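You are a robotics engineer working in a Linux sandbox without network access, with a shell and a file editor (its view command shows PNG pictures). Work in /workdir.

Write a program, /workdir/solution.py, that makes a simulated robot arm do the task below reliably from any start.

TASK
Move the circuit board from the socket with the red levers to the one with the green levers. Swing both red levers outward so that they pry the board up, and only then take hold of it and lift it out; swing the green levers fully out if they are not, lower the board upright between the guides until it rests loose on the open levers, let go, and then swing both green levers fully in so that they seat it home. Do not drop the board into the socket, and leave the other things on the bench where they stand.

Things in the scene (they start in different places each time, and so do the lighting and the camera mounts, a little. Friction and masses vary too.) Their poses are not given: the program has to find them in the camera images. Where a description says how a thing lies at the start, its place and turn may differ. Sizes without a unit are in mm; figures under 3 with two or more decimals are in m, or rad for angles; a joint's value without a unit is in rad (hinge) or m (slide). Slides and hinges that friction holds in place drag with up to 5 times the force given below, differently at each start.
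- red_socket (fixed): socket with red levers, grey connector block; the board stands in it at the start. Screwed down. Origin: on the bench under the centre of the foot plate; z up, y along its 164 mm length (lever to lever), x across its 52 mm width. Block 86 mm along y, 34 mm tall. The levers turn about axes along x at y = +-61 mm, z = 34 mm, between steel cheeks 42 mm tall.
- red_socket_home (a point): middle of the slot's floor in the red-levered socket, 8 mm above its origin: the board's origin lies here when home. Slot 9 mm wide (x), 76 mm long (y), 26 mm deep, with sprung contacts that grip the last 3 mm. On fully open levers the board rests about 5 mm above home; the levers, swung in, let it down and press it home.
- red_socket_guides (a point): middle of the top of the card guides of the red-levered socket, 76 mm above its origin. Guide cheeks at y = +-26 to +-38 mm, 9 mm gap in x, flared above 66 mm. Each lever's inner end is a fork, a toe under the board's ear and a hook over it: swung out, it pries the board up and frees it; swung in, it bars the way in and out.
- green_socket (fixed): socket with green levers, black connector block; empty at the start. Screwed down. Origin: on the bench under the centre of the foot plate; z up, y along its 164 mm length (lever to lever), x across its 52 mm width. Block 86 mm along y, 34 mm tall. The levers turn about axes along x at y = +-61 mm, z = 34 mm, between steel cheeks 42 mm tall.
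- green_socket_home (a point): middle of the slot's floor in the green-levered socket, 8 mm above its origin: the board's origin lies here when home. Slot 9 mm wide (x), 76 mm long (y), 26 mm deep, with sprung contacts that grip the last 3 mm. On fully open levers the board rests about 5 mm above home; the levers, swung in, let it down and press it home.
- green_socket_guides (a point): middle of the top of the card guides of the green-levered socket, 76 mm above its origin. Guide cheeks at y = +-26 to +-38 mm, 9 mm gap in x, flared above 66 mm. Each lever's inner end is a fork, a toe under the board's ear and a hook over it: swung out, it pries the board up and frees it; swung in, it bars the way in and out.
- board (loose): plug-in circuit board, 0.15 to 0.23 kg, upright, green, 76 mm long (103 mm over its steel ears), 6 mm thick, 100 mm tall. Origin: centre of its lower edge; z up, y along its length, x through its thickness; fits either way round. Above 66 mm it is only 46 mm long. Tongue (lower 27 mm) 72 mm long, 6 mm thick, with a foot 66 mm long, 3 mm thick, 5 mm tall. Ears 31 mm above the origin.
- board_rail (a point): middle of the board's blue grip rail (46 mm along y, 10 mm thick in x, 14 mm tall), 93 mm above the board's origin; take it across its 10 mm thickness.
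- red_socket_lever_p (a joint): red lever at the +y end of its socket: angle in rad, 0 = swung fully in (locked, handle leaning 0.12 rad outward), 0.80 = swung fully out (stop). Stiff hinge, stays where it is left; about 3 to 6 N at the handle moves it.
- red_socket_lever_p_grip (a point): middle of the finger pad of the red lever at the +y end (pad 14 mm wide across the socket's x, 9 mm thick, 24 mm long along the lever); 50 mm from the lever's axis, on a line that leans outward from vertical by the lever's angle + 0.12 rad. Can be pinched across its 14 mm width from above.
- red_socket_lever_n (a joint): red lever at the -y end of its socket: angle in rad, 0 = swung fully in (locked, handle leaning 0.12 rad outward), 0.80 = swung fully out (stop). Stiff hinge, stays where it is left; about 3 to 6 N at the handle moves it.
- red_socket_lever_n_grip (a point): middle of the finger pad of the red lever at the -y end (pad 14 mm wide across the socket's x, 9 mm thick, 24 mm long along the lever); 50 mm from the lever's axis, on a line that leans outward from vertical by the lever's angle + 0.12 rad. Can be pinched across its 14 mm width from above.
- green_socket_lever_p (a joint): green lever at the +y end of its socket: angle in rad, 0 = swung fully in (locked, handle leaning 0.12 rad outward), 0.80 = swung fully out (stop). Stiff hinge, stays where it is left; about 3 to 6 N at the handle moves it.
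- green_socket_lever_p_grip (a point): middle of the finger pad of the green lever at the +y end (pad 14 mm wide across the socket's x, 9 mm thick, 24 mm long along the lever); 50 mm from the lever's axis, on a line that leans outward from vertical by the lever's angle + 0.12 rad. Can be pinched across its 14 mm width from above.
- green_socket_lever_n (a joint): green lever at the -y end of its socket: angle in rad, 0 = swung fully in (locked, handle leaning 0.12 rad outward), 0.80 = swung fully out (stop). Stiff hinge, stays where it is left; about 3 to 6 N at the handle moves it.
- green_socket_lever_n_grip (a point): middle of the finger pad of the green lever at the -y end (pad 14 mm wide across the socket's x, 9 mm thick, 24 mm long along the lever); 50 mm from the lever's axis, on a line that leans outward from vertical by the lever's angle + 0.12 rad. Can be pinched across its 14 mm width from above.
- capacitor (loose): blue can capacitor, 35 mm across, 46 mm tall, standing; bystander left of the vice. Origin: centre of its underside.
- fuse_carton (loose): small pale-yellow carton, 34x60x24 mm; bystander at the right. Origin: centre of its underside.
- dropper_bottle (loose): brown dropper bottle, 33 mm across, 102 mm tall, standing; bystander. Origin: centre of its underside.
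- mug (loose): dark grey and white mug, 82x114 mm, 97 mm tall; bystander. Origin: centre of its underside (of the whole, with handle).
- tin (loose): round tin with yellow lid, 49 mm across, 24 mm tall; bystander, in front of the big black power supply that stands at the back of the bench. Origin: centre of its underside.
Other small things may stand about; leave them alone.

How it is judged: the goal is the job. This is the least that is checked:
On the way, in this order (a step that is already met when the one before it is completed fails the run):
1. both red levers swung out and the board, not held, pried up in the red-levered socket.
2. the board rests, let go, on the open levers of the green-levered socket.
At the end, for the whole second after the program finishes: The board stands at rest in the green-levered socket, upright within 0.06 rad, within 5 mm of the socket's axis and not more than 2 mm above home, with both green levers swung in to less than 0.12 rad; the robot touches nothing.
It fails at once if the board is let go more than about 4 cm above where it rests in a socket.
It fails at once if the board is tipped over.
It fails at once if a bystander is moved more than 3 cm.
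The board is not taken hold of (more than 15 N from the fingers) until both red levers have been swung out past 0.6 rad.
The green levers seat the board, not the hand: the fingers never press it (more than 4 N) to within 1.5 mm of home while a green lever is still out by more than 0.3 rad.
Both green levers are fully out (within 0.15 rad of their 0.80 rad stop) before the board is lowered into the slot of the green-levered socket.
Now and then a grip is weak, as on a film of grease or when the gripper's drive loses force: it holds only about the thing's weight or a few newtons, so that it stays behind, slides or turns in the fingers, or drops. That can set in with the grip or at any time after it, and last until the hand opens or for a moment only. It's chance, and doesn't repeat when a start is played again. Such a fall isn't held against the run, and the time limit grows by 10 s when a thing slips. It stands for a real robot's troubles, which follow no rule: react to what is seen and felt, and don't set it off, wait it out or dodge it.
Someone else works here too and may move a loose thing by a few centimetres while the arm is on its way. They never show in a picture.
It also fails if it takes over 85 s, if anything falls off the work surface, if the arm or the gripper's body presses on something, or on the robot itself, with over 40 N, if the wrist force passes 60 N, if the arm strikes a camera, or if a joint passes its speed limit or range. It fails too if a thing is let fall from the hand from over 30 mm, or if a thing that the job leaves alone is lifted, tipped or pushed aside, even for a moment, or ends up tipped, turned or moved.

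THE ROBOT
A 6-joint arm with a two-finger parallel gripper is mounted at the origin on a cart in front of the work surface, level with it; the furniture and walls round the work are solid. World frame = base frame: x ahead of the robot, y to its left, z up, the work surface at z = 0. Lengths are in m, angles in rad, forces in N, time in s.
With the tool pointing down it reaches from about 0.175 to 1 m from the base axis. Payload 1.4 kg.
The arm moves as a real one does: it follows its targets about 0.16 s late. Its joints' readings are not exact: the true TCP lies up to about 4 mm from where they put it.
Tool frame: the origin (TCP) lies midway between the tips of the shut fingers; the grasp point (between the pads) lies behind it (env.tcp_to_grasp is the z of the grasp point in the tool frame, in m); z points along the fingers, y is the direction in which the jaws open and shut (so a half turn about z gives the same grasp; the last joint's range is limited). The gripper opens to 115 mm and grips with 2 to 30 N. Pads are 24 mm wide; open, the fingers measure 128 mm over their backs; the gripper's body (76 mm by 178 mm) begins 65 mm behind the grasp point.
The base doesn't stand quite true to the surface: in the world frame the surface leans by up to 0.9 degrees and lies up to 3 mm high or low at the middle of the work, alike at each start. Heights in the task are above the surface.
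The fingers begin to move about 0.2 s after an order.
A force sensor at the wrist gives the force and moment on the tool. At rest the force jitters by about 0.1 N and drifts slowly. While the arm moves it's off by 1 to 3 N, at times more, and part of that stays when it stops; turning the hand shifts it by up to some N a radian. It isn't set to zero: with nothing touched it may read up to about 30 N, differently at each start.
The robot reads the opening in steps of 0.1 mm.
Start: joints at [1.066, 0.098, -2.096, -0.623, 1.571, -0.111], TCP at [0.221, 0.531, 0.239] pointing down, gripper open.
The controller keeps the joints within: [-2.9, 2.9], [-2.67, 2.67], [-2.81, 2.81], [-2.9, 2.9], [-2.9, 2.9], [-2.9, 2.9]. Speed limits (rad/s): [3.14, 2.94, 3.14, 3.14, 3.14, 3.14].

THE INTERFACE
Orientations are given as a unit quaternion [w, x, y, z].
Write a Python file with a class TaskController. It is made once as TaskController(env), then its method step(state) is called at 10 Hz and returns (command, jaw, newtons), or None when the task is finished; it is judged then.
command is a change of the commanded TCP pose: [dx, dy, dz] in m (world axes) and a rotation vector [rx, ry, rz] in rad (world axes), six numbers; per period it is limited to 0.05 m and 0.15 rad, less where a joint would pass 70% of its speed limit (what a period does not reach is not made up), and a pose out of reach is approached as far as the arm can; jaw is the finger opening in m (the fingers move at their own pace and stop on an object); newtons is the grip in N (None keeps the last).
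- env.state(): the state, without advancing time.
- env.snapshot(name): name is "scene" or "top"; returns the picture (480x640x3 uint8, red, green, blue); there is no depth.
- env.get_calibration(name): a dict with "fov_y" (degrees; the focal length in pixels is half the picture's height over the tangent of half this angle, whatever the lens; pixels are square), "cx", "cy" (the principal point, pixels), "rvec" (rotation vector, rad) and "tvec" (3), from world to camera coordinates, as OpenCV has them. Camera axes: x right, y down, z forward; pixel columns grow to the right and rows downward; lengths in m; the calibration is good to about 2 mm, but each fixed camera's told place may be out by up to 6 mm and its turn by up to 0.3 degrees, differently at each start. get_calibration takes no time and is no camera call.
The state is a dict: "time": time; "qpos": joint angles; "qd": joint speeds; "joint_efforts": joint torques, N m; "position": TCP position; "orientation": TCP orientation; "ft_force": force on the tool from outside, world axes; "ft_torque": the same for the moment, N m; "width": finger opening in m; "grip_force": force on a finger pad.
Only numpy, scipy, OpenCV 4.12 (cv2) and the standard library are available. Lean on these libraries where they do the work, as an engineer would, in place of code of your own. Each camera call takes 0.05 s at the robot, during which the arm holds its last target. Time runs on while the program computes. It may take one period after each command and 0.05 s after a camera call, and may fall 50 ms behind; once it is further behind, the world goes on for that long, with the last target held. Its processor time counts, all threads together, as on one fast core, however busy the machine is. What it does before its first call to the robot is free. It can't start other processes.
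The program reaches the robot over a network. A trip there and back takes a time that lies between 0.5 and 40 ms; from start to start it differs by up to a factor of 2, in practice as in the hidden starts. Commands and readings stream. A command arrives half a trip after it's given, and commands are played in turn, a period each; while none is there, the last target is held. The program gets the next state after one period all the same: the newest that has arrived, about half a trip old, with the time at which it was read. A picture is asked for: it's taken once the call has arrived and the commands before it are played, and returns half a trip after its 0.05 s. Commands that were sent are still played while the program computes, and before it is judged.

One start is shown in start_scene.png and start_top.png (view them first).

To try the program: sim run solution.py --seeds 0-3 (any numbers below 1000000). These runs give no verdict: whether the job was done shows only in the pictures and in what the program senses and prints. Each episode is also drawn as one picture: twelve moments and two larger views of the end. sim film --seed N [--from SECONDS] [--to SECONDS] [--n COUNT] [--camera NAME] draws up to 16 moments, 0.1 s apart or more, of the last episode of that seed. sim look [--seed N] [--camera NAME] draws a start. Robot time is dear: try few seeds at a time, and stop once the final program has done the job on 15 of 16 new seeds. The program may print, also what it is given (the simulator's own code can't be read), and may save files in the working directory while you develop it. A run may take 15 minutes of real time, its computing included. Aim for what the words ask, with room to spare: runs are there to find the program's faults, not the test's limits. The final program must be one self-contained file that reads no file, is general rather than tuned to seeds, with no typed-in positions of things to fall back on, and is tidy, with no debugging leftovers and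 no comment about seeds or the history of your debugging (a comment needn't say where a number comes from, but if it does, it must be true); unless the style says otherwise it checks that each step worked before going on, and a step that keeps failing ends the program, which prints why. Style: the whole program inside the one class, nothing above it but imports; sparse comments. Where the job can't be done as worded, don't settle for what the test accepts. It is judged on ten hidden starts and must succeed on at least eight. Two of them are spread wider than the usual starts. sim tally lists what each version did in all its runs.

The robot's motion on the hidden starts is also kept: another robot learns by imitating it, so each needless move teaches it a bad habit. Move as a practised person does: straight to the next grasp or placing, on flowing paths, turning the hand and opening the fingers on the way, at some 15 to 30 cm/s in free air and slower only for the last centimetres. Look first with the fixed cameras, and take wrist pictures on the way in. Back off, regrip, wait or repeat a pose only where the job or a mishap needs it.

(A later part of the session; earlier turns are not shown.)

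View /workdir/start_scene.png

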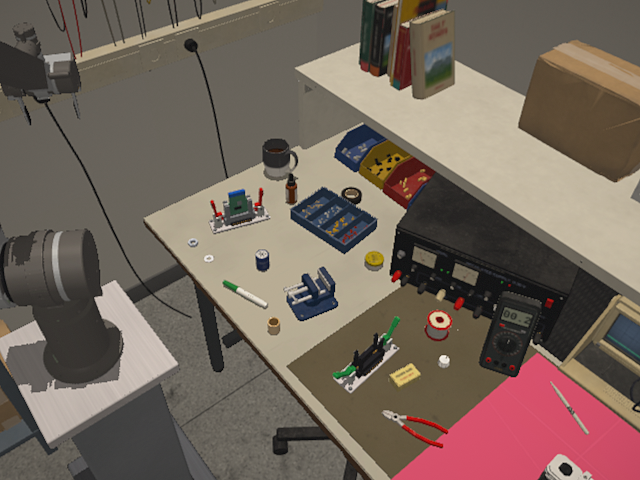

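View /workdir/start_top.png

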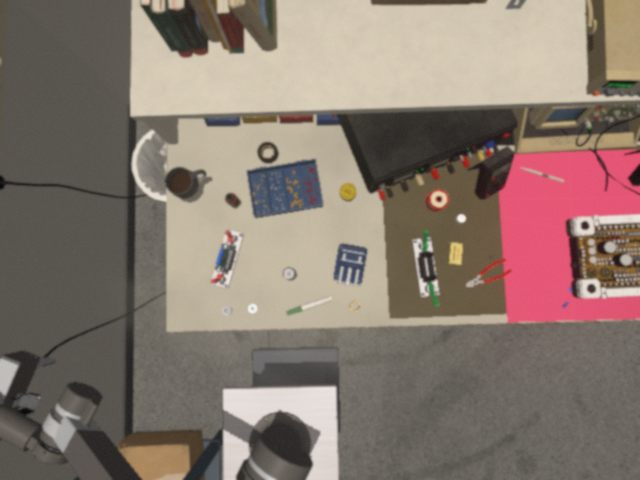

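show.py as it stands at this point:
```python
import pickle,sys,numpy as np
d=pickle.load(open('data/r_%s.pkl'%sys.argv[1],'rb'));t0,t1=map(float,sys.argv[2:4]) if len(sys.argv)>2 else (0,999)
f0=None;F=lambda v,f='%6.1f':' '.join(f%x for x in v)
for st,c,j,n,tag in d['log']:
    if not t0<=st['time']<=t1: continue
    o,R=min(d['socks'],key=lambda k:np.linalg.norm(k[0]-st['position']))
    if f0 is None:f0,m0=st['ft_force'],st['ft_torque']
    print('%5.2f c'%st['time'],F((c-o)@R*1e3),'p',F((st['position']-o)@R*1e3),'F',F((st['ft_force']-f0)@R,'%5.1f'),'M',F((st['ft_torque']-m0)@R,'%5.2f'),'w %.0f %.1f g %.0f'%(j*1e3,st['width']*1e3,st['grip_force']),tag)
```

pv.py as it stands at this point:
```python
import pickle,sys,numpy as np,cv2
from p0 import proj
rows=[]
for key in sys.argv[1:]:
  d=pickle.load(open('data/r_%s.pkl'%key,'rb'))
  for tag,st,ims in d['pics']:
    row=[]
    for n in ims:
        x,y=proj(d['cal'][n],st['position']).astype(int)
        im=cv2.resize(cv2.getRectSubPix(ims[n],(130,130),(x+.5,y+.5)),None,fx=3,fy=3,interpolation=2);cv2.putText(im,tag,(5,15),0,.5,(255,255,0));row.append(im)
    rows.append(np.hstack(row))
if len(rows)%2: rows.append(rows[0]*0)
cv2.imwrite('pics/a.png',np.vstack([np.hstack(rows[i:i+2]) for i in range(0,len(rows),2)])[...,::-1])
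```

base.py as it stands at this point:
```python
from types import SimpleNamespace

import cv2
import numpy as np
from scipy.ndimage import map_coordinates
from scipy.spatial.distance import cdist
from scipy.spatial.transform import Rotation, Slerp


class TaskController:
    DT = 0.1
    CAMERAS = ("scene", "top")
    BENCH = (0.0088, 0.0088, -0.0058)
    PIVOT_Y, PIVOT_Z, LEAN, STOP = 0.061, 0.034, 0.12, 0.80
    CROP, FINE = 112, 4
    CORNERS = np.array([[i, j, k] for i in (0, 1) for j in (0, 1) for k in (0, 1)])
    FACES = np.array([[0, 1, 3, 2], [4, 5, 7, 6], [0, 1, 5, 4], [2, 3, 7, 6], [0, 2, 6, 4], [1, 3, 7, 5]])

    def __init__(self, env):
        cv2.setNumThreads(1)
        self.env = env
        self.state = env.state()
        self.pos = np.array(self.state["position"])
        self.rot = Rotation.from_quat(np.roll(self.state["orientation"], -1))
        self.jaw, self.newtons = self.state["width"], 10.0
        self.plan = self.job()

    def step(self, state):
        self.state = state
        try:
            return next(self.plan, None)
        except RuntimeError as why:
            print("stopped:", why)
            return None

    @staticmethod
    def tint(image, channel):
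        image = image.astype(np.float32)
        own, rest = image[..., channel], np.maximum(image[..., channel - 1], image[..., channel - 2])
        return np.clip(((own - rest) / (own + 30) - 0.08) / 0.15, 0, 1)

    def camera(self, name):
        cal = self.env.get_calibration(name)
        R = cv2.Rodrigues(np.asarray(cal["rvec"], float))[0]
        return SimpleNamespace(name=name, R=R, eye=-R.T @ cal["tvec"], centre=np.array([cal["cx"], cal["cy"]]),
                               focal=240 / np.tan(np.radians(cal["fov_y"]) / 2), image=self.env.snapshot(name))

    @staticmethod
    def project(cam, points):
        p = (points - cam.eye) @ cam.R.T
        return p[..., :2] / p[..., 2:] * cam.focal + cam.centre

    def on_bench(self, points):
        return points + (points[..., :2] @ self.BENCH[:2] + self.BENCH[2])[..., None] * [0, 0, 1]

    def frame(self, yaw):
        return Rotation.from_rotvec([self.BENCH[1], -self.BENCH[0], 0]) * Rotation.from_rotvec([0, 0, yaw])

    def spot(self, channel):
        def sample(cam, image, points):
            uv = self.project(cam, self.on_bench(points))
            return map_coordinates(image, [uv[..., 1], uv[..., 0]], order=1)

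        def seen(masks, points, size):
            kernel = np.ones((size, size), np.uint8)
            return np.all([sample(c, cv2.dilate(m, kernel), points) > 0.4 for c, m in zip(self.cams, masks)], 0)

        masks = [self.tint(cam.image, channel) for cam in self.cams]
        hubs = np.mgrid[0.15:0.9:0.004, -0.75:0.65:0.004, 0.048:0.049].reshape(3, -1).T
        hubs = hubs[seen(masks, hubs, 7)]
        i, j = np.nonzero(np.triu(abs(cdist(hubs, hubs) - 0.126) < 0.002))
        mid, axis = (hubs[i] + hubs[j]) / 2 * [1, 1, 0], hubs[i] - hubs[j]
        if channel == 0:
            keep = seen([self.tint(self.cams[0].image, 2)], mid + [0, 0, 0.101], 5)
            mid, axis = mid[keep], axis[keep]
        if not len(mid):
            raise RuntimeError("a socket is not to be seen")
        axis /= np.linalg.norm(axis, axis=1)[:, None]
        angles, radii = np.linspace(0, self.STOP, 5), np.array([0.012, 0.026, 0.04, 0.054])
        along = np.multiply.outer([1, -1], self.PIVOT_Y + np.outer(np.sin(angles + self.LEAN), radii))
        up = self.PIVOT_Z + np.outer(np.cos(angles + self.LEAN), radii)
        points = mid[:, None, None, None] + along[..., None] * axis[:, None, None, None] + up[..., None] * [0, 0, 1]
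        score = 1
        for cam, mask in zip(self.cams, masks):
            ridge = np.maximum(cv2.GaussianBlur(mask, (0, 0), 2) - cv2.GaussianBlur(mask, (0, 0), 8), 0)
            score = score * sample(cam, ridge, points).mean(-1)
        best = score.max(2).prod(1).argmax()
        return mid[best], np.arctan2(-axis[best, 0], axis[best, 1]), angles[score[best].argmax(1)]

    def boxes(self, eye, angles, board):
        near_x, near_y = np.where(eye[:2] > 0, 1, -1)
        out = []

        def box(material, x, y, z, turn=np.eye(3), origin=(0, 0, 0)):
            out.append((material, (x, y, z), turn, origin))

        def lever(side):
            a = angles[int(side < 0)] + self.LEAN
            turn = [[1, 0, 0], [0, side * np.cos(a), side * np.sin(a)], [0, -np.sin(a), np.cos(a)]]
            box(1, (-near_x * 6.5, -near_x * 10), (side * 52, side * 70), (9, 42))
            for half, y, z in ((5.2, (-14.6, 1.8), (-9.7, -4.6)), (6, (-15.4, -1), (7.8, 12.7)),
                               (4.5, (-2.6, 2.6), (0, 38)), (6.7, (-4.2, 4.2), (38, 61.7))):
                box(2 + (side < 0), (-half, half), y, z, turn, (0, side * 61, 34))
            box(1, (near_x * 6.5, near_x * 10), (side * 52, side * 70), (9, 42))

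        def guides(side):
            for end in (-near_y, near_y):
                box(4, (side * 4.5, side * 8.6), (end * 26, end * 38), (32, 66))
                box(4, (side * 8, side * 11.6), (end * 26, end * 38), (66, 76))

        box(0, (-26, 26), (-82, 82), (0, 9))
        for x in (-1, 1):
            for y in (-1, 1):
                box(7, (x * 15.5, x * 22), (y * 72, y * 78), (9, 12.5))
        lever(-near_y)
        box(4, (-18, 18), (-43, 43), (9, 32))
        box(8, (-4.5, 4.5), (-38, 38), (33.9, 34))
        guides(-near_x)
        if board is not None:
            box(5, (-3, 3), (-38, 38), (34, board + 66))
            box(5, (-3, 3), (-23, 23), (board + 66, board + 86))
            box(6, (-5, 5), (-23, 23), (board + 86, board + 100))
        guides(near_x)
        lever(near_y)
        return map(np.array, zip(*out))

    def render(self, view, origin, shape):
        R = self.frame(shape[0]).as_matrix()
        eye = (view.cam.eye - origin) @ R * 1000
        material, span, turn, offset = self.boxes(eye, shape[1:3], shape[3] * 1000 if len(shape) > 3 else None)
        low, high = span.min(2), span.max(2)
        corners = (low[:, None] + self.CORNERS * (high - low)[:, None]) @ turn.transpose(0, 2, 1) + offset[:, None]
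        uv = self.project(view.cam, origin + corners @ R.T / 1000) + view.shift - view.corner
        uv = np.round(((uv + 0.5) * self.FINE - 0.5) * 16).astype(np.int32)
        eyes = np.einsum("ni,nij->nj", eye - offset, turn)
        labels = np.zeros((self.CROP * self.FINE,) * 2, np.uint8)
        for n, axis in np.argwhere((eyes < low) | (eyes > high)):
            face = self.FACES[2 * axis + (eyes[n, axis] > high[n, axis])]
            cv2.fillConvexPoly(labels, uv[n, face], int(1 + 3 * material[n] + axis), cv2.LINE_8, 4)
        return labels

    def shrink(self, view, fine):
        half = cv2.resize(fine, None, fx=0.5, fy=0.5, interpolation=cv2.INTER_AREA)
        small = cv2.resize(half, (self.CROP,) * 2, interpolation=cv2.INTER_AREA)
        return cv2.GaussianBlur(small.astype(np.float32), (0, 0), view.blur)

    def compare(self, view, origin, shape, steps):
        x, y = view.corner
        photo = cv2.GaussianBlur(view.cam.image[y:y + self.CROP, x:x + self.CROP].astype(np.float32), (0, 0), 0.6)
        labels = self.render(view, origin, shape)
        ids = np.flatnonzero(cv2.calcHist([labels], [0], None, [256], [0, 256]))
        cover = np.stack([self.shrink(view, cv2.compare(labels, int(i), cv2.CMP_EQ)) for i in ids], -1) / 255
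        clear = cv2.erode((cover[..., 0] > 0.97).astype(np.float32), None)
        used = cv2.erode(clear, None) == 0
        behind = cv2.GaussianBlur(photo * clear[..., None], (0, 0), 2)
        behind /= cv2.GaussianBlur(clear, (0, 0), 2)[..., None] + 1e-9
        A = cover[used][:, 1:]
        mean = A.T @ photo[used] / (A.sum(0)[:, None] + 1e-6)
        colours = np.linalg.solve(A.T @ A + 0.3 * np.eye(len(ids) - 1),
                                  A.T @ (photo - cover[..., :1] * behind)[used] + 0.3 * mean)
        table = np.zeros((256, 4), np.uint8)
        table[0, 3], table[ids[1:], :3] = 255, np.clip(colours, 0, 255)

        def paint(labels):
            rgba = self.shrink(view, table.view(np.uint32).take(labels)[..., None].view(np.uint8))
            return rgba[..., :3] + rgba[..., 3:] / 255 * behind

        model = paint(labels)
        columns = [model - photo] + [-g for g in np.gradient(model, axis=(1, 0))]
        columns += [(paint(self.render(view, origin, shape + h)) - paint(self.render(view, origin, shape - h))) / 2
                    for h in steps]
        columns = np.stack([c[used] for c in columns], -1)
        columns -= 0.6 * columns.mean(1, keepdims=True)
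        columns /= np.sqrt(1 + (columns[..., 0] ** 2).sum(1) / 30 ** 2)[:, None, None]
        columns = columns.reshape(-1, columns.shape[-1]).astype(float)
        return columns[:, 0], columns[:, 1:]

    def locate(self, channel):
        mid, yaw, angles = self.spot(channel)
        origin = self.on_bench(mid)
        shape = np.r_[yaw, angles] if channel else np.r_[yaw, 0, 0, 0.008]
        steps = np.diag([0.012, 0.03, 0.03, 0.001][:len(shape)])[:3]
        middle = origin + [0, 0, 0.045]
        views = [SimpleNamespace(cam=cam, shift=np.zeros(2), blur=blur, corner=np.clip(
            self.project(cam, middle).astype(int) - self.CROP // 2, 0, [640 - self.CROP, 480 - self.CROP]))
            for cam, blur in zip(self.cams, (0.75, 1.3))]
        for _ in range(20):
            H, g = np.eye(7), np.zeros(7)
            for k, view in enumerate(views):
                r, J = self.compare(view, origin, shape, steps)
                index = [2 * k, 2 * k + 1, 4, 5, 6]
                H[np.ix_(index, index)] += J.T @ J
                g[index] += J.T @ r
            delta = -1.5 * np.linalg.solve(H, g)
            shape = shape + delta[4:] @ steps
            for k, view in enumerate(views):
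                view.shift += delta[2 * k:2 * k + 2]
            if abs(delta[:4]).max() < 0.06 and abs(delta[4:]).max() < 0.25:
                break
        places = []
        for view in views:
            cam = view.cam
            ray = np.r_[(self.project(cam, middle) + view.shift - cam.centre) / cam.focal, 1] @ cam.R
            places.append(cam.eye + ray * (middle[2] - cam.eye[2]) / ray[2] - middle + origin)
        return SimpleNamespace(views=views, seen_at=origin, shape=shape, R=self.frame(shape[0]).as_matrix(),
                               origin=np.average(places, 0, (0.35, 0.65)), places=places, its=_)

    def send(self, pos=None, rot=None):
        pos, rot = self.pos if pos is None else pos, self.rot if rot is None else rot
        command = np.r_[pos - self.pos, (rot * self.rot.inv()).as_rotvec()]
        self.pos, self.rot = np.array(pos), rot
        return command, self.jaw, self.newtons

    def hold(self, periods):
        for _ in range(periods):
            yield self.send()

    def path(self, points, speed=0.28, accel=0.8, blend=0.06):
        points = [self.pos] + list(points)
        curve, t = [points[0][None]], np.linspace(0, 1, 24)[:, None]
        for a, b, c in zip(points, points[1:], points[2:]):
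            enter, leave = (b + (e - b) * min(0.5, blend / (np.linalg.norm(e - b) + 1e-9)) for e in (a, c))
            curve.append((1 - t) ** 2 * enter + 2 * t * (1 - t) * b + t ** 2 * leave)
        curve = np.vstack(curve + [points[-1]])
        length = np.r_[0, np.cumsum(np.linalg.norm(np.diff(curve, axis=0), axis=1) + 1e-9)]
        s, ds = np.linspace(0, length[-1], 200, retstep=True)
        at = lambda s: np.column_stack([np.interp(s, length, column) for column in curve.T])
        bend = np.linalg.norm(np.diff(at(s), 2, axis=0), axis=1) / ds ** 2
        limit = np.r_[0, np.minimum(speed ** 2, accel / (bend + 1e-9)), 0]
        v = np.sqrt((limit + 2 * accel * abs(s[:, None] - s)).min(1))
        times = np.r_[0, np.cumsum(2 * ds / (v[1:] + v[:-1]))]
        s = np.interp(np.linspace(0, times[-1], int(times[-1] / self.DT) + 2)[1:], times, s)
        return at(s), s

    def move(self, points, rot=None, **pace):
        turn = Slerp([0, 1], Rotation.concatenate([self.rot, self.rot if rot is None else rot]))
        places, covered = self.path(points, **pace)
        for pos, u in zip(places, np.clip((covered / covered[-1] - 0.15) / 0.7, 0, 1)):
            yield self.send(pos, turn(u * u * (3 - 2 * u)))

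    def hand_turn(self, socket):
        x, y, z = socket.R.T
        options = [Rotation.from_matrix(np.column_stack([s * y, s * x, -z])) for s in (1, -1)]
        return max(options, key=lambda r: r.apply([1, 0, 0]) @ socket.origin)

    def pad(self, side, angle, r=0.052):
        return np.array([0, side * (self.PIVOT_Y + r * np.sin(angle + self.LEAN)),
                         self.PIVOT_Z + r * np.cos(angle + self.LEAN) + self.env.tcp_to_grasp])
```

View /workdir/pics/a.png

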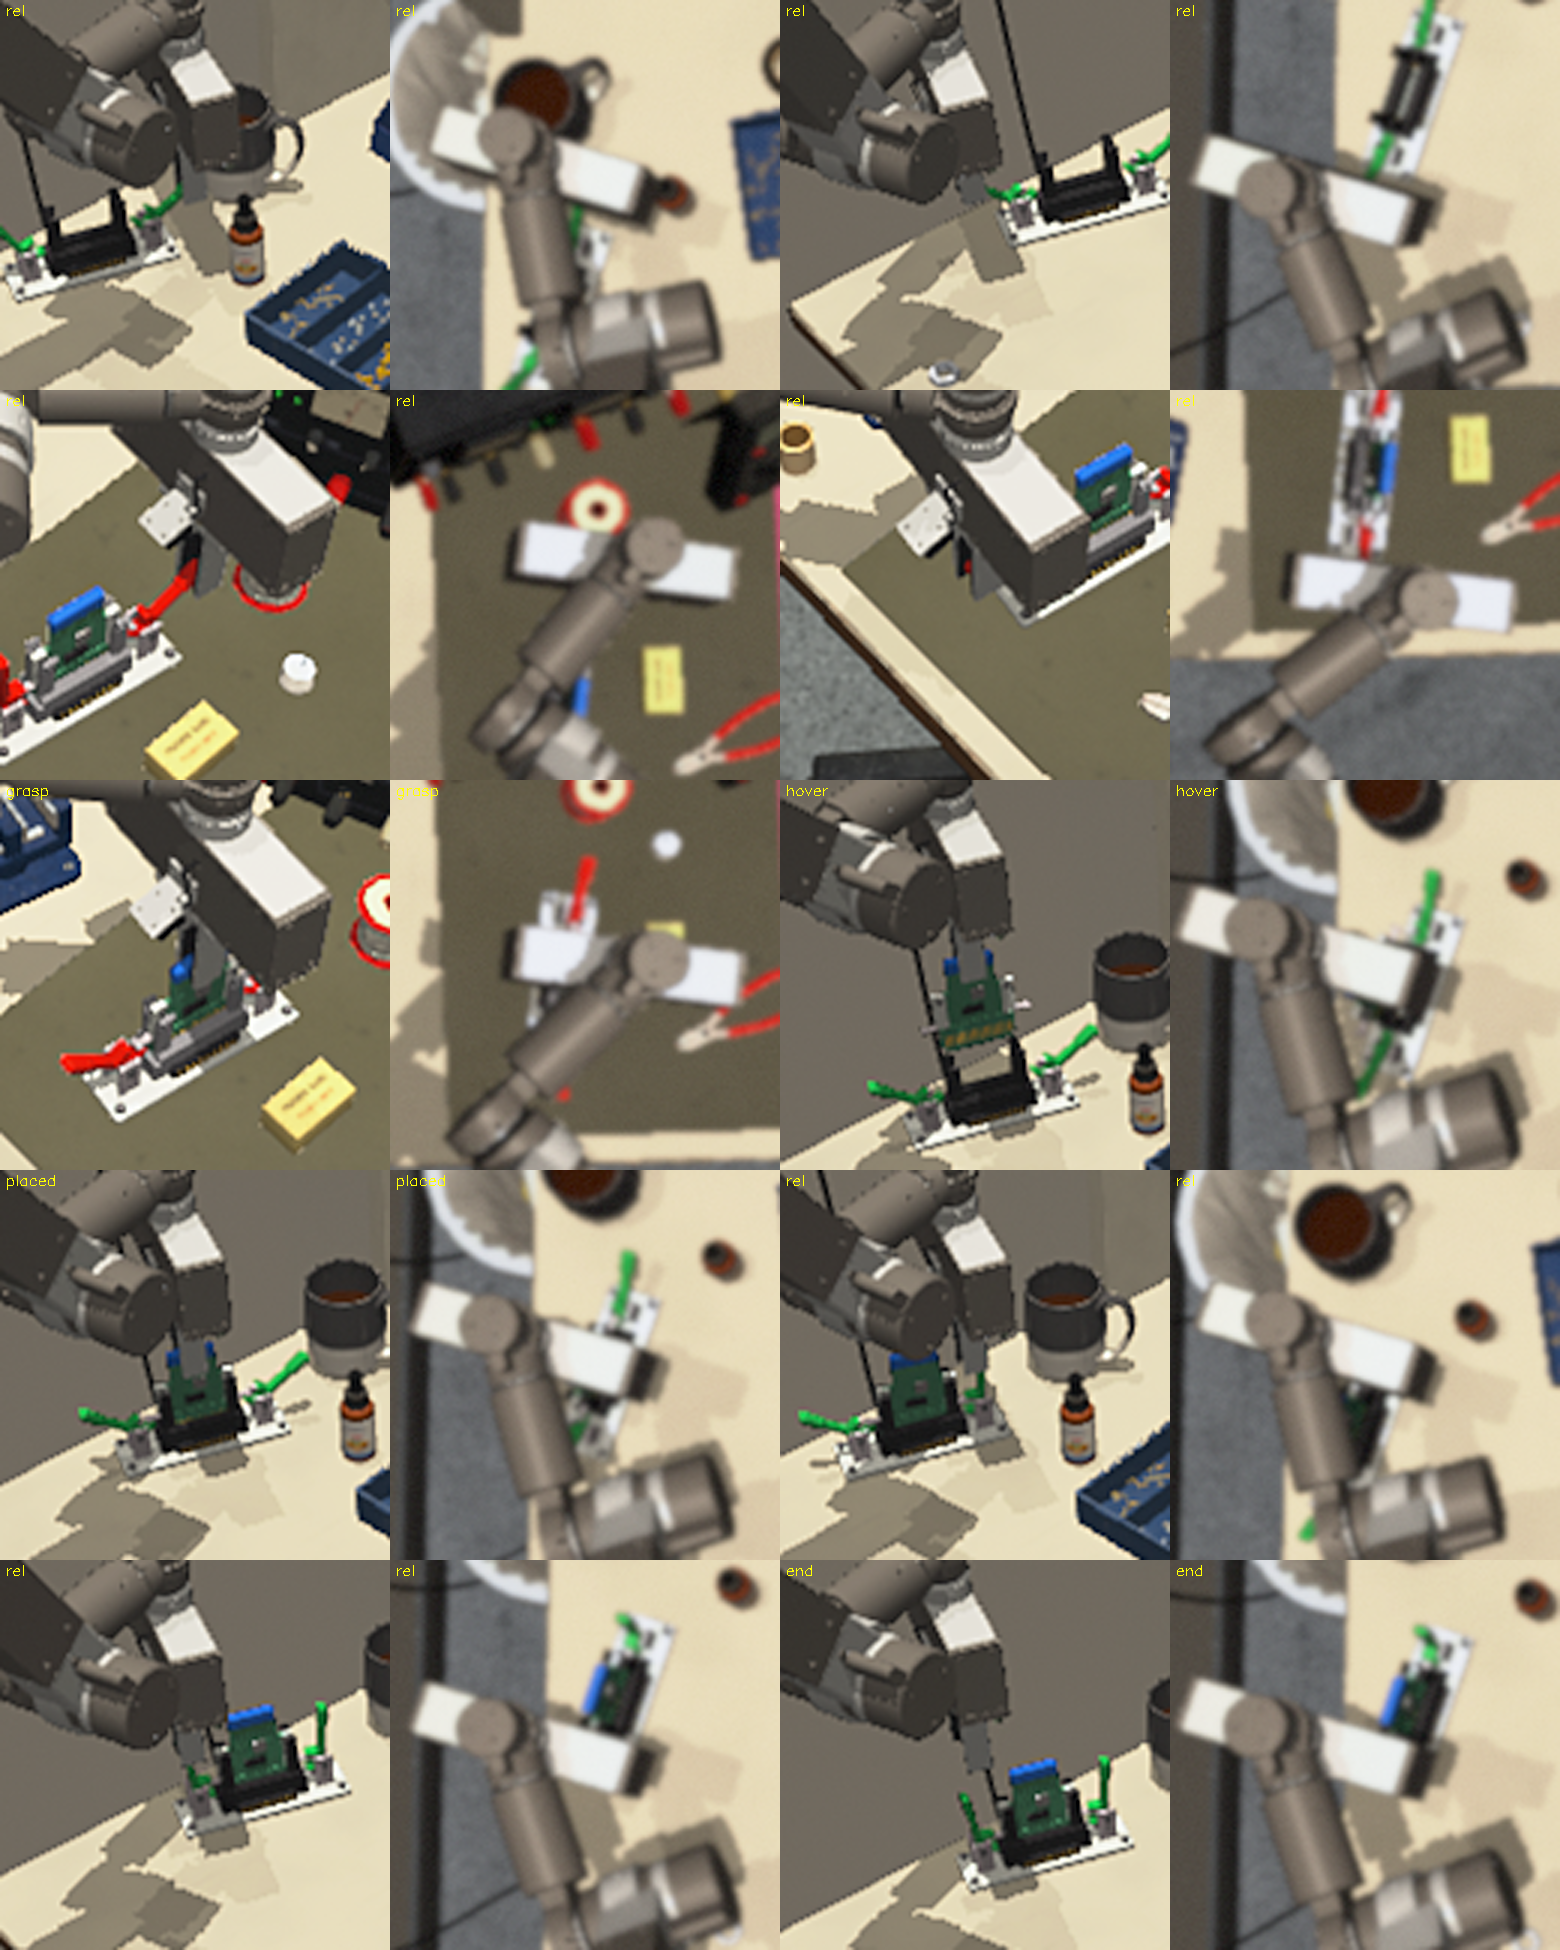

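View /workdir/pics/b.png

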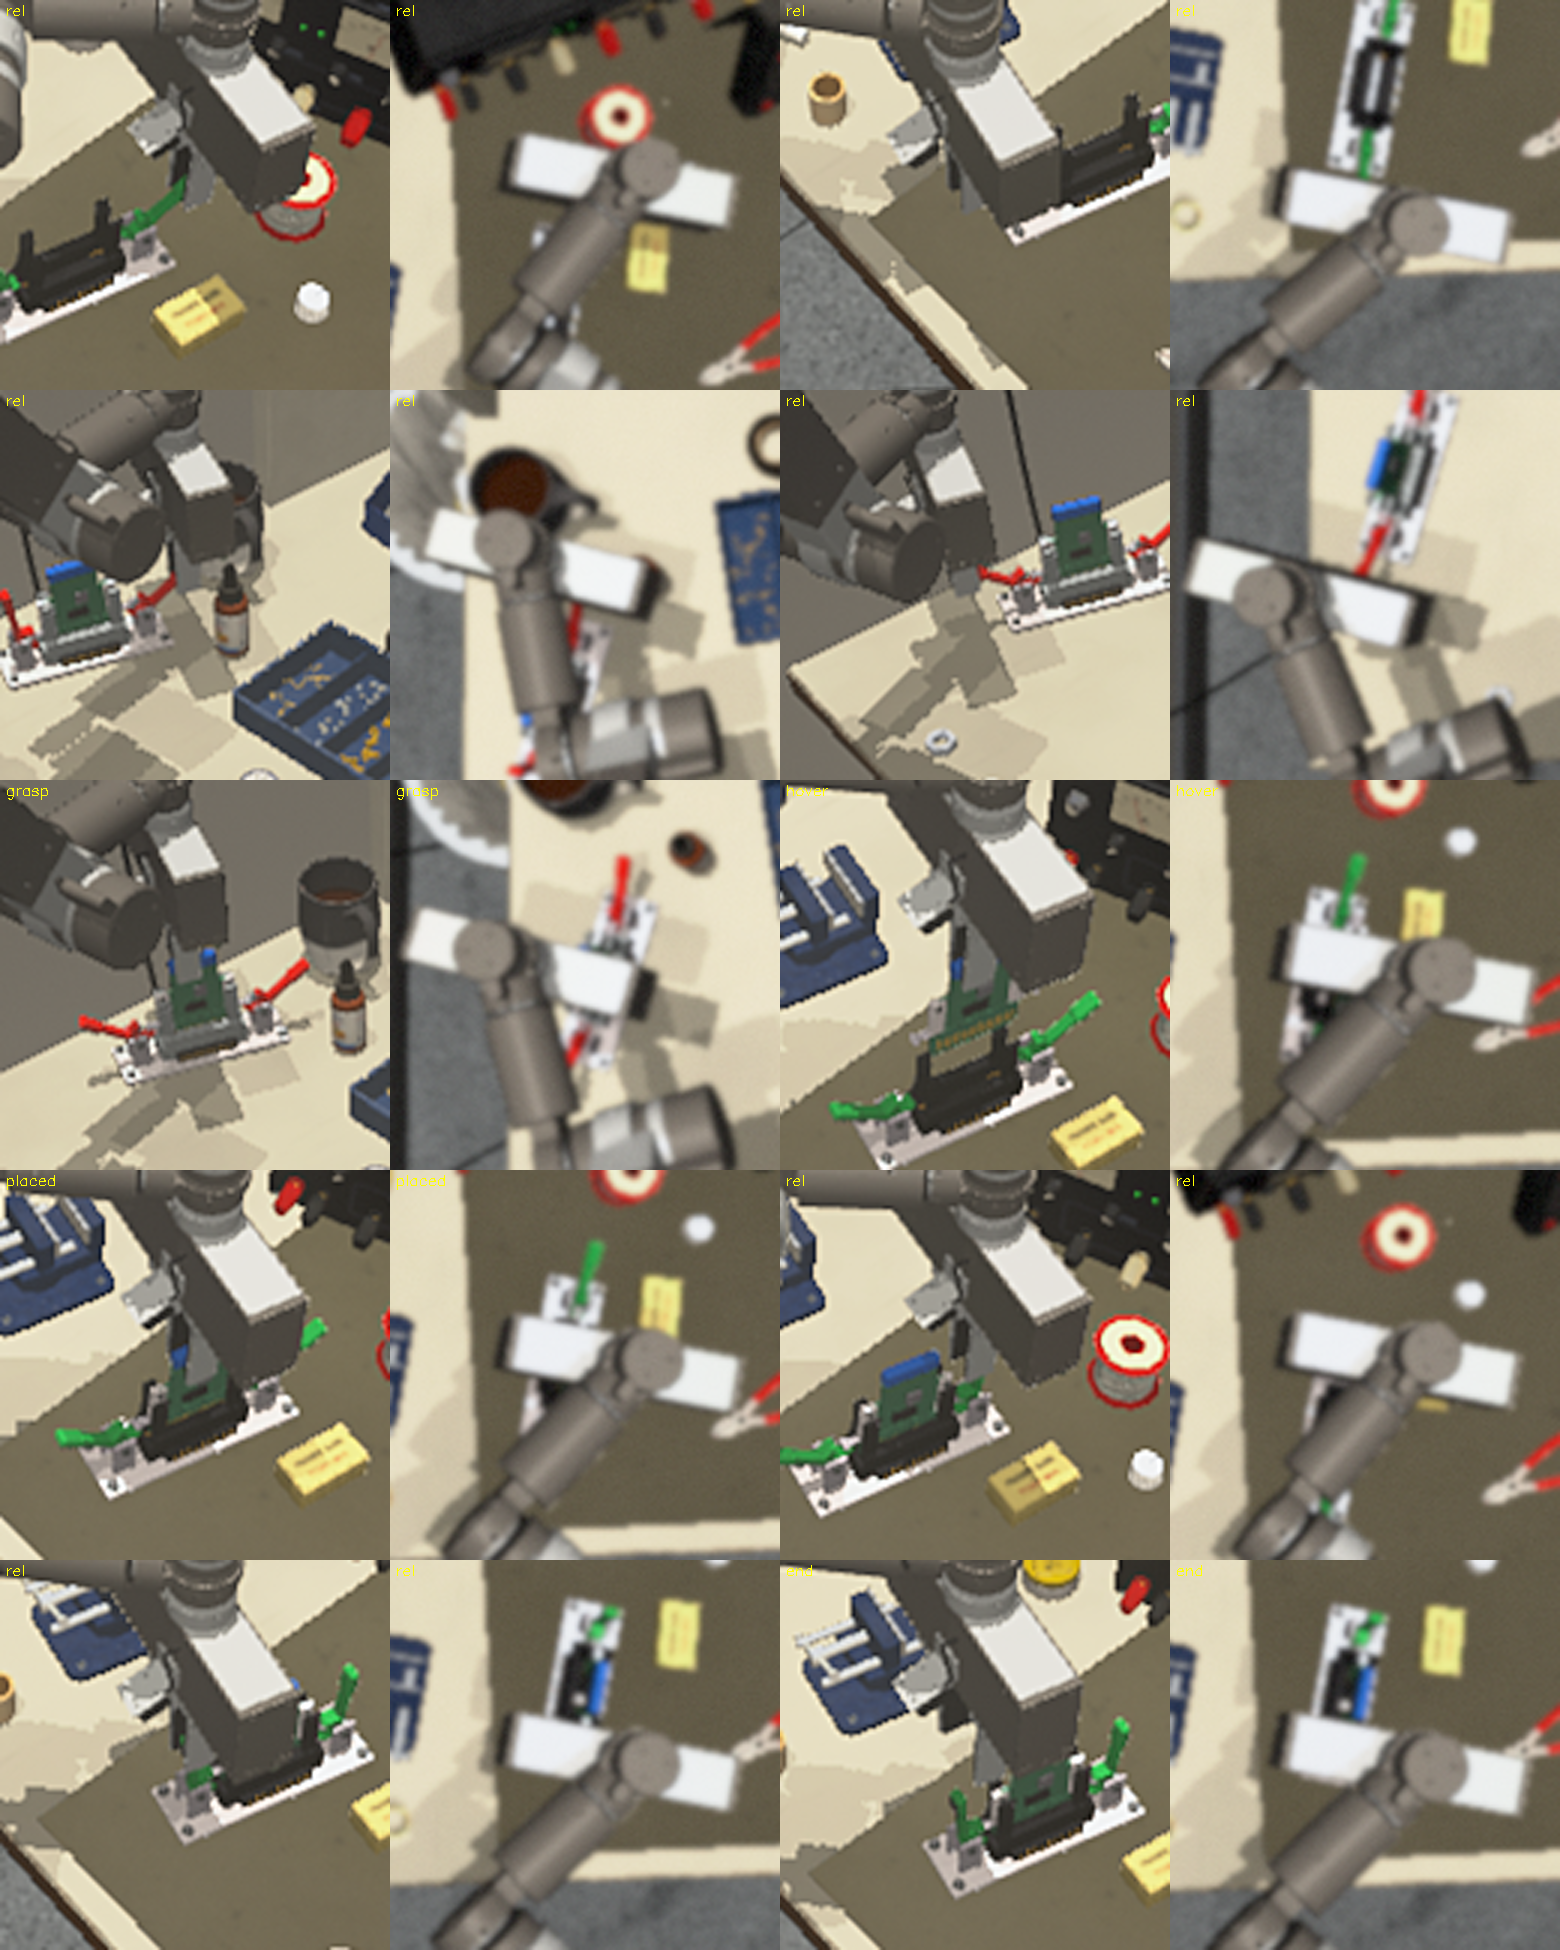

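```bash
cd /workdir; cat > off.py <<'E'
import pickle,numpy as np,cv2,copy
class Env:
    tcp_to_grasp=-.0115
    def __init__(s,d): s.d=d
    def state(s): return dict(position=np.zeros(3),orientation=np.array([0,1.,0,0]),width=.1)
    def get_calibration(s,n): return s.d[n+'_cal']
    def snapshot(s,n): return s.d[n][0]
E
cat > r1.py <<'E'
from off import *
from base import TaskController as T
rows=[]
for seed,key in((4,'0.58565'),(5,'0.56938'),(6,'0.55253'),(7,'0.55583')):
    c=T.__new__(T);c.env=Env(pickle.load(open('data/s%03d.pkl'%seed,'rb')));c.cams=[c.camera(n) for n in c.CAMERAS]
    g=c.locate(1);d=pickle.load(open('data/r_%s.pkl'%key,'rb'));row=[]
    for tag,st,ims in d['pics']:
        if tag not in('hover','placed','stuck'):continue
        z,y=np.mgrid[200:0:-1,-70:71]/1000
        uv=(c.project(c.cams[0],g.seen_at+np.stack([0*y,y,z],-1)@g.R.T)+g.views[0].shift).astype(np.float32)
        im=cv2.remap(ims['scene'],uv,None,1);f=im.astype(float)
        row+=[im,np.repeat(np.clip((f[...,1]-f[...,0])/(f[...,1]+20)*600+60,0,255)[...,None],3,2).astype(np.uint8)]
    rows.append(np.hstack(row))
cv2.imwrite('pics/a.png',cv2.resize(np.vstack(rows),None,fx=2.4,fy=2.4)[...,::-1])
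E
python3 r1.py
```

View /workdir/pics/a.png

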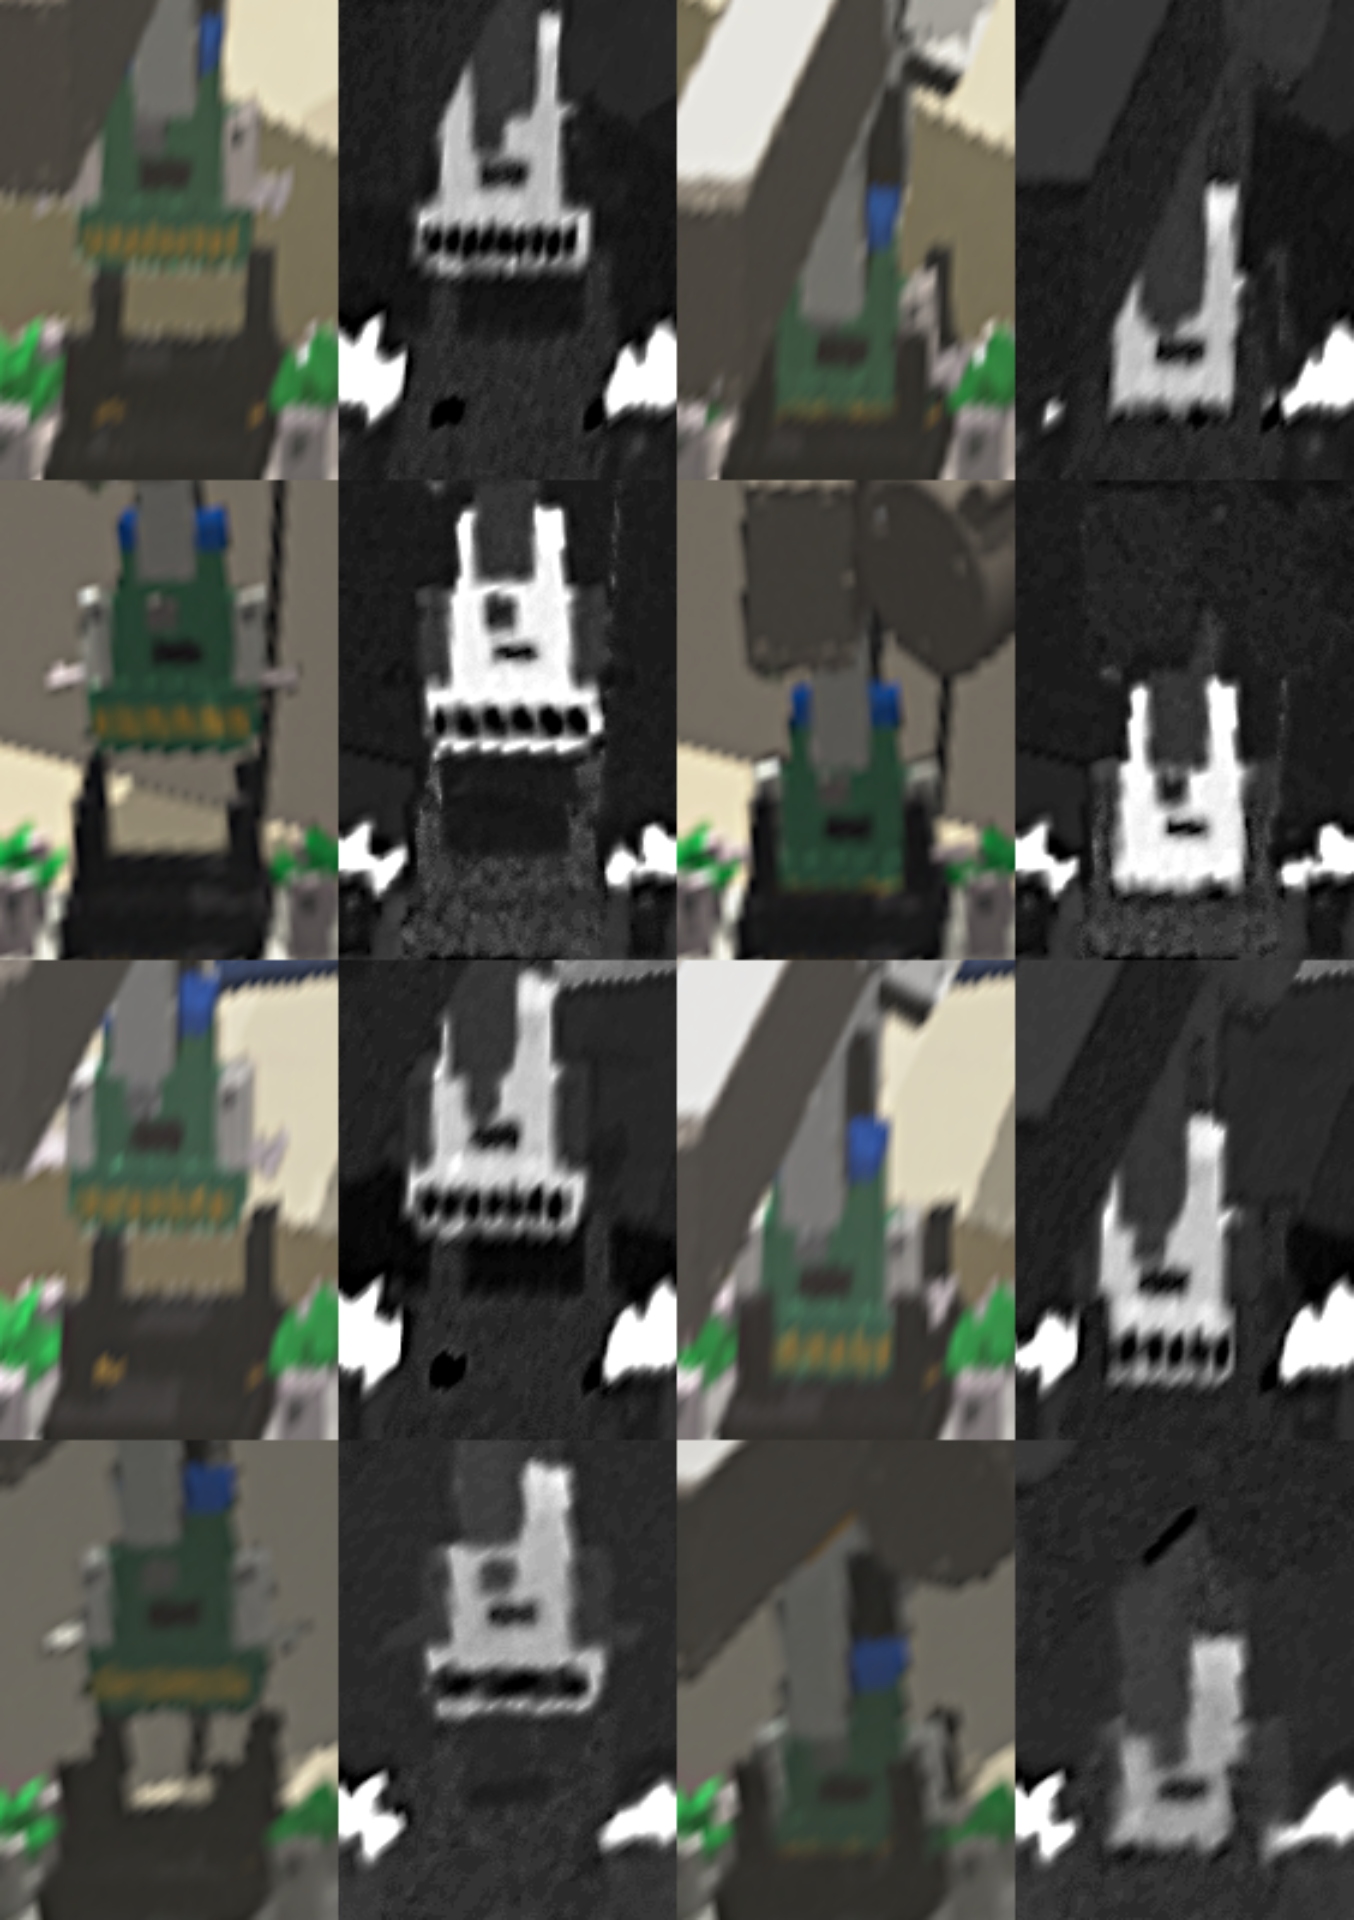

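```bash
cd /workdir; cat > see.py <<'E'

    def side_view(self, socket, image, y, z, x=0.0):
        """Resample a scene picture at points given in the socket's frame."""
        view = socket.views[0]
        points = np.stack(np.broadcast_arrays(x, y, z), -1)
        uv = self.project(view.cam, socket.seen_at + points @ socket.R.T) + view.shift
        return cv2.remap(image, uv.astype(np.float32), None, cv2.INTER_LINEAR).astype(np.float32)

    def lever_angle(self, socket, side, image):
        lean, r = np.mgrid[-0.4:1.45:0.01, 0.024:0.06:0.002]
        fan = self.side_view(socket, image, side * (self.PIVOT_Y + r * np.sin(lean)), self.PIVOT_Z + r * np.cos(lean))
        length = np.minimum.accumulate(self.tint(fan, socket.channel, 0.2), axis=1).sum(1)
        if length.max() < 2:
            return None
        return np.average(lean[:, 0], weights=np.maximum(length - 0.6 * length.max(), 0)) - self.LEAN

    def rail_place(self, socket, image):
        z, y = np.mgrid[0.07:0.18:0.001, -0.05:0.0505:0.001]
        flat = self.side_view(socket, image, y, z)
        blue, green = (cv2.blur(self.tint(flat, c, floor), (47, 15)) for c, floor in ((2, 0.2), (1, 0.04)))
        score = blue[15:] * (green[:-15] > 0.15)
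        if score.max() < 0.1:
            return None
        weights = np.maximum(score - 0.8 * score.max(), 0)
        return np.array([0, np.average(y[15:], weights=weights), np.average(z[15:], weights=weights)])

    def held_board(self, socket, image, x, height):
        z, y = np.mgrid[-6:62, -44:45]
        half = np.select([z < 0, z < 5, z < 27], [-1, 33, 36], 25)
        contacts = (abs(y) <= 32) & (z > 6) & (z < 18)
        pattern = cv2.GaussianBlur(((abs(y) <= half) & ~contacts).astype(np.float32), (0, 0), 1.5)
        mask = ((z < 32) | (abs(y) > 17)).astype(np.float32)
        x += 0.002 * np.sign((socket.views[0].cam.eye - socket.seen_at) @ socket.R[:, 0])
        v, u = np.mgrid[-36:72, -74:75] / 1000

        def match(pitch):
            y, z = u * np.cos(pitch) - v * np.sin(pitch), height + u * np.sin(pitch) + v * np.cos(pitch)
            red, green, _ = cv2.split(self.side_view(socket, image, y, z, x))
            scores = cv2.matchTemplate(np.clip((green - red) / (green + 20), -0.05, 0.3), pattern,
                                       cv2.TM_CCOEFF_NORMED, mask=mask)
            _, score, _, (col, row) = cv2.minMaxLoc(np.where(abs(scores) <= 1, scores, 0))
            return score, pitch, y[row + 6, col + 44], z[row + 6, col + 44]

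        rough = max(map(match, np.linspace(-0.32, 0.32, 9)))[1]
        return max(map(match, rough + np.linspace(-0.045, 0.045, 7)))
E
python3 - <<'E'
s=open('/workdir/base.py').read()
s=s.replace("def tint(image, channel):","def tint(image, channel, floor=0.08):").replace("(own + 30) - 0.08)","(own + 30) - floor)")
open('/workdir/base.py','w').write(s)
E
cat base.py see.py > b2.py; cat > r2.py <<'E'
from off import *
from b2 import TaskController as T
import time
K={4:'0.58565',5:'0.56938',6:'0.55253',7:'0.55583'}
R=lambda v:None if v is None else np.round(v,3).tolist()
for seed in range(28):
    c=T.__new__(T);cv2.setNumThreads(1);c.env=Env(pickle.load(open('data/s%03d.pkl'%seed,'rb')));c.cams=[c.camera(n) for n in c.CAMERAS]
    S=[c.locate(0),c.locate(1)];S[0].channel=0;S[1].channel=1;im=c.cams[0].image
    print(seed,[R(k.shape[1:3]) for k in S],[R(c.lever_angle(k,s,im)-k.shape[1+(s<0)]) for k in S for s in(1,-1)],[R(c.rail_place(k,im)) for k in S],[R((k.places[0]-k.places[1])[:2]) for k in S],[k.its for k in S])
    if seed in K:
      for tag,st,ims in pickle.load(open('data/r_%s.pkl'%K[seed],'rb'))['pics']:
        k=min(S,key=lambda k:np.linalg.norm(k.origin-st['position']));im=ims['scene'];t=time.time()
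        print('    ',tag,[R(c.lever_angle(k,s,im)) for s in(1,-1)],R(c.rail_place(k,im)),R(c.held_board(k,im,0,.086)) if tag=='hover' else '',round(time.time()-t,3))
E
python3 r2.py
```

```text
0 [[-0.004, 0.01], [0.734, 0.218]] [-0.063, -0.025, -0.022, 0.005] [[0.0, 0.0, 0.103], None] [[-0.001, 0.003], [-0.003, 0.002]] [2, 2]
1 [[-0.007, 0.008], [0.627, 0.522]] [-0.005, -0.012, 0.003, -0.036] [[0.0, -0.002, 0.098], None] [[0.006, -0.009], [0.007, -0.004]] [6, 3]
2 [[-0.005, 0.005], [0.584, 0.468]] [-0.005, 0.003, -0.019, -0.081] [[0.0, -0.001, 0.104], None] [[-0.004, 0.004], [-0.005, -0.002]] [2, 6]
3 [[-0.006, -0.001], [0.662, 0.539]] [-0.011, 0.013, -0.01, -0.03] [[0.0, -0.0, 0.104], None] [[-0.008, 0.006], [-0.008, 0.003]] [5, 4]
4 [[-0.009, -0.009], [0.48, 0.273]] [-0.013, 0.016, -0.004, -0.044] [[0.0, -0.001, 0.105], None] [[-0.004, 0.001], [0.001, -0.005]] [4, 3]
     rel [0.5, 0.61] None  0.004
     rel [None, 0.702] None  0.004
     rel [-0.021, 0.737] [0.0, 0.009, 0.106]  0.003
     rel [0.745, 0.767] [0.0, -0.0, 0.11]  0.003
     grasp [0.766, 0.767] [0.0, -0.001, 0.109]  0.002
     hover [0.782, 0.701] None [0.927, 0.0, -0.001, 0.091] 0.105
     placed [0.772, None] [0.0, 0.016, 0.106]  0.005
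     rel [0.764, None] [0.0, -0.001, 0.11]  0.004
     rel [None, -0.02] None  0.003
     end [-0.03, -0.02] None  0.004
5 [[-0.005, 0.002], [0.366, 0.208]] [-0.05, 0.005, 0.002, 0.033] [[0.0, -0.0, 0.103], None] [[0.001, -0.003], [-0.004, 0.0]] [3, 2]
     rel [0.369, 0.754] None  0.003
     rel [0.736, 0.779] None  0.003
     rel [-0.054, 0.715] [0.0, 0.004, 0.104]  0.003
     rel [None, 0.719] [0.0, 0.0, 0.108]  0.003
     grasp [0.764, None] [0.0, 0.014, 0.107]  0.002
     hover [0.77, 0.78] [0.0, 0.001, 0.178] [0.942, 0.0, 0.002, 0.089] 0.106
     placed [0.767, 0.78] [0.0, -0.0, 0.107]  0.003
     rel [0.76, -0.001] [0.0, -0.002, 0.104]  0.003
     rel [-0.046, 0.003] [0.0, 0.0, 0.104]  0.003
     end [-0.042, 0.002] [0.0, 0.0, 0.104]  0.002
6 [[-0.009, -0.009], [0.689, 0.419]] [-0.021, 0.024, -0.012, -0.029] [[0.0, -0.0, 0.104], None] [[0.002, 0.008], [0.002, 0.005]] [4, 4]
     rel [0.691, 0.728] None  0.004
     rel [None, 0.734] None  0.002
     rel [-0.03, 0.738] [0.0, 0.005, 0.105]  0.003
     rel [0.702, 0.768] [0.0, -0.0, 0.109]  0.002
     grasp [0.777, 0.768] [0.0, -0.001, 0.108]  0.003
     hover [0.776, 0.735] [0.0, 0.01, 0.178] [0.913, 0.0, -0.004, 0.091] 0.091
     stuck [0.767, None] [0.0, 0.007, 0.119]  0.003
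7 [[-0.001, 0.001], [0.226, 0.592]] [-0.043, 0.01, -0.011, -0.039] [[0.0, -0.0, 0.104], None] [[-0.008, -0.002], [-0.003, -0.0]] [4, 5]
     rel [0.216, 0.727] None  0.003
     rel [None, 0.748] None  0.002
     rel [-0.043, 0.745] [0.0, 0.004, 0.106]  0.003
     rel [None, 0.737] [0.0, 0.0, 0.11]  0.003
     grasp [0.759, 0.997] [0.0, 0.014, 0.106]  0.002
     hover [0.789, 0.748] [0.0, 0.017, 0.178] [0.928, 0.015, 0.004, 0.089] 0.1
     placed [0.79, 0.747] [0.0, 0.013, 0.107]  0.002
     rel [0.79, -0.006] [0.0, -0.002, 0.106]  0.003
     rel [0.002, -0.016] [0.0, 0.017, 0.102]  0.002
     end [-0.045, -0.014] [0.0, 0.001, 0.105]  0.003
8 [[-0.002, 0.002], [0.32, 0.157]] [-0.025, -0.011, 0.01, -0.036] [[0.0, 0.001, 0.106], None] [[0.005, -0.001], [0.007, -0.002]] [3, 3]
9 [[-0.001, 0.01], [0.628, 0.215]] [-0.108, 0.006, -0.01, 0.001] [[0.0, -0.001, 0.101], None] [[-0.008, 0.001], [-0.008, 0.008]] [4, 5]
10 [[-0.005, -0.003], [0.517, 0.265]] [-0.01, 0.015, 0.005, -0.028] [[0.0, -0.0, 0.104], None] [[0.005, 0.006], [0.004, -0.001]] [4, 4]
11 [[-0.013, -0.002], [0.685, 0.372]] [-0.007, 0.0, -0.011, -0.016] [[0.0, -0.001, 0.104], None] [[-0.003, -0.005], [-0.002, -0.004]] [4, 4]
12 [[0.003, 0.003], [0.223, 0.173]] [-0.036, 0.011, -0.008, 0.005] [[0.0, -0.0, 0.103], None] [[0.001, -0.01], [-0.001, -0.009]] [9, 5]
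13 [[0.001, 0.008], [0.457, 0.482]] [-0.037, 0.003, 0.001, -0.032] [[0.0, 0.0, 0.104], None] [[-0.005, -0.003], [-0.004, -0.002]] [3, 3]
14 [[-0.01, 0.005], [0.614, 0.747]] [-0.105, -0.009, -0.007, -0.038] [[0.0, 0.0, 0.1], None] [[0.0, -0.001], [0.002, 0.004]] [3, 4]
15 [[-0.001, -0.006], [0.269, 0.339]] [-0.014, 0.025, 0.013, -0.021] [[0.0, -0.0, 0.102], None] [[0.004, -0.004], [0.0, -0.007]] [3, 6]
16 [[-0.01, -0.004], [0.65, 0.187]] [-0.058, 0.01, -0.014, -0.006] [[0.0, -0.001, 0.103], None] [[0.004, 0.007], [0.007, 0.008]] [4, 4]
17 [[-0.01, -0.002], [0.261, 0.548]] [-0.012, 0.013, -0.012, -0.05] [[0.0, -0.0, 0.103], None] [[0.003, 0.001], [0.007, -0.002]] [3, 5]
18 [[-0.0, 0.001], [0.674, 0.303]] [-0.024, -0.002, 0.014, 0.006] [[0.0, 0.0, 0.105], None] [[-0.0, -0.011], [0.003, -0.006]] [8, 4]
19 [[-0.003, -0.002], [0.637, 0.471]] [-0.017, 0.009, 0.002, -0.024] [[0.0, -0.0, 0.104], None] [[-0.015, -0.01], [-0.015, -0.009]] [13, 5]
20 [[-0.004, 0.011], [0.54, 0.602]] [-0.068, -0.024, -0.013, -0.032] [[0.0, -0.0, 0.104], None] [[0.003, 0.002], [0.005, 0.002]] [3, 11]
21 [[0.002, -0.003], [0.448, 0.479]] [-0.015, 0.026, -0.012, -0.03] [[0.0, -0.0, 0.104], None] [[0.0, 0.005], [0.001, -0.001]] [3, 4]
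22 [[-0.019, 0.012], [0.562, 0.677]] [-0.107, -0.015, -0.024, -0.03] [[0.0, -0.0, 0.102], None] [[-0.007, -0.002], [-0.007, -0.002]] [2, 2]
23 [[-0.004, -0.013], [0.666, 0.434]] [-0.014, 0.027, -0.016, -0.037] [[0.0, -0.0, 0.104], None] [[-0.003, 0.006], [-0.001, 0.002]] [4, 2]
24 [[-0.009, -0.003], [0.681, 0.296]] [-0.068, 0.004, -0.02, 0.016] [[0.0, -0.001, 0.101], None] [[-0.002, -0.01], [-0.004, -0.013]] [5, 8]
25 [[-0.01, 0.042], [0.628, 0.107]] [-0.029, -0.027, -0.012, -0.012] [[0.0, -0.001, 0.104], None] [[0.001, -0.008], [-0.002, -0.009]] [7, 9]
26 [[0.005, -0.001], [0.497, 0.561]] [-0.034, -0.016, -0.005, -0.042] [[0.0, -0.0, 0.103], None] [[-0.004, -0.0], [-0.0, -0.002]] [2, 4]
27 [[-0.01, 0.001], [0.128, 0.717]] [-0.032, -0.003, -0.024, -0.05] [[0.0, -0.001, 0.103], None] [[-0.005, 0.003], [-0.002, 0.003]] [3, 2]
```

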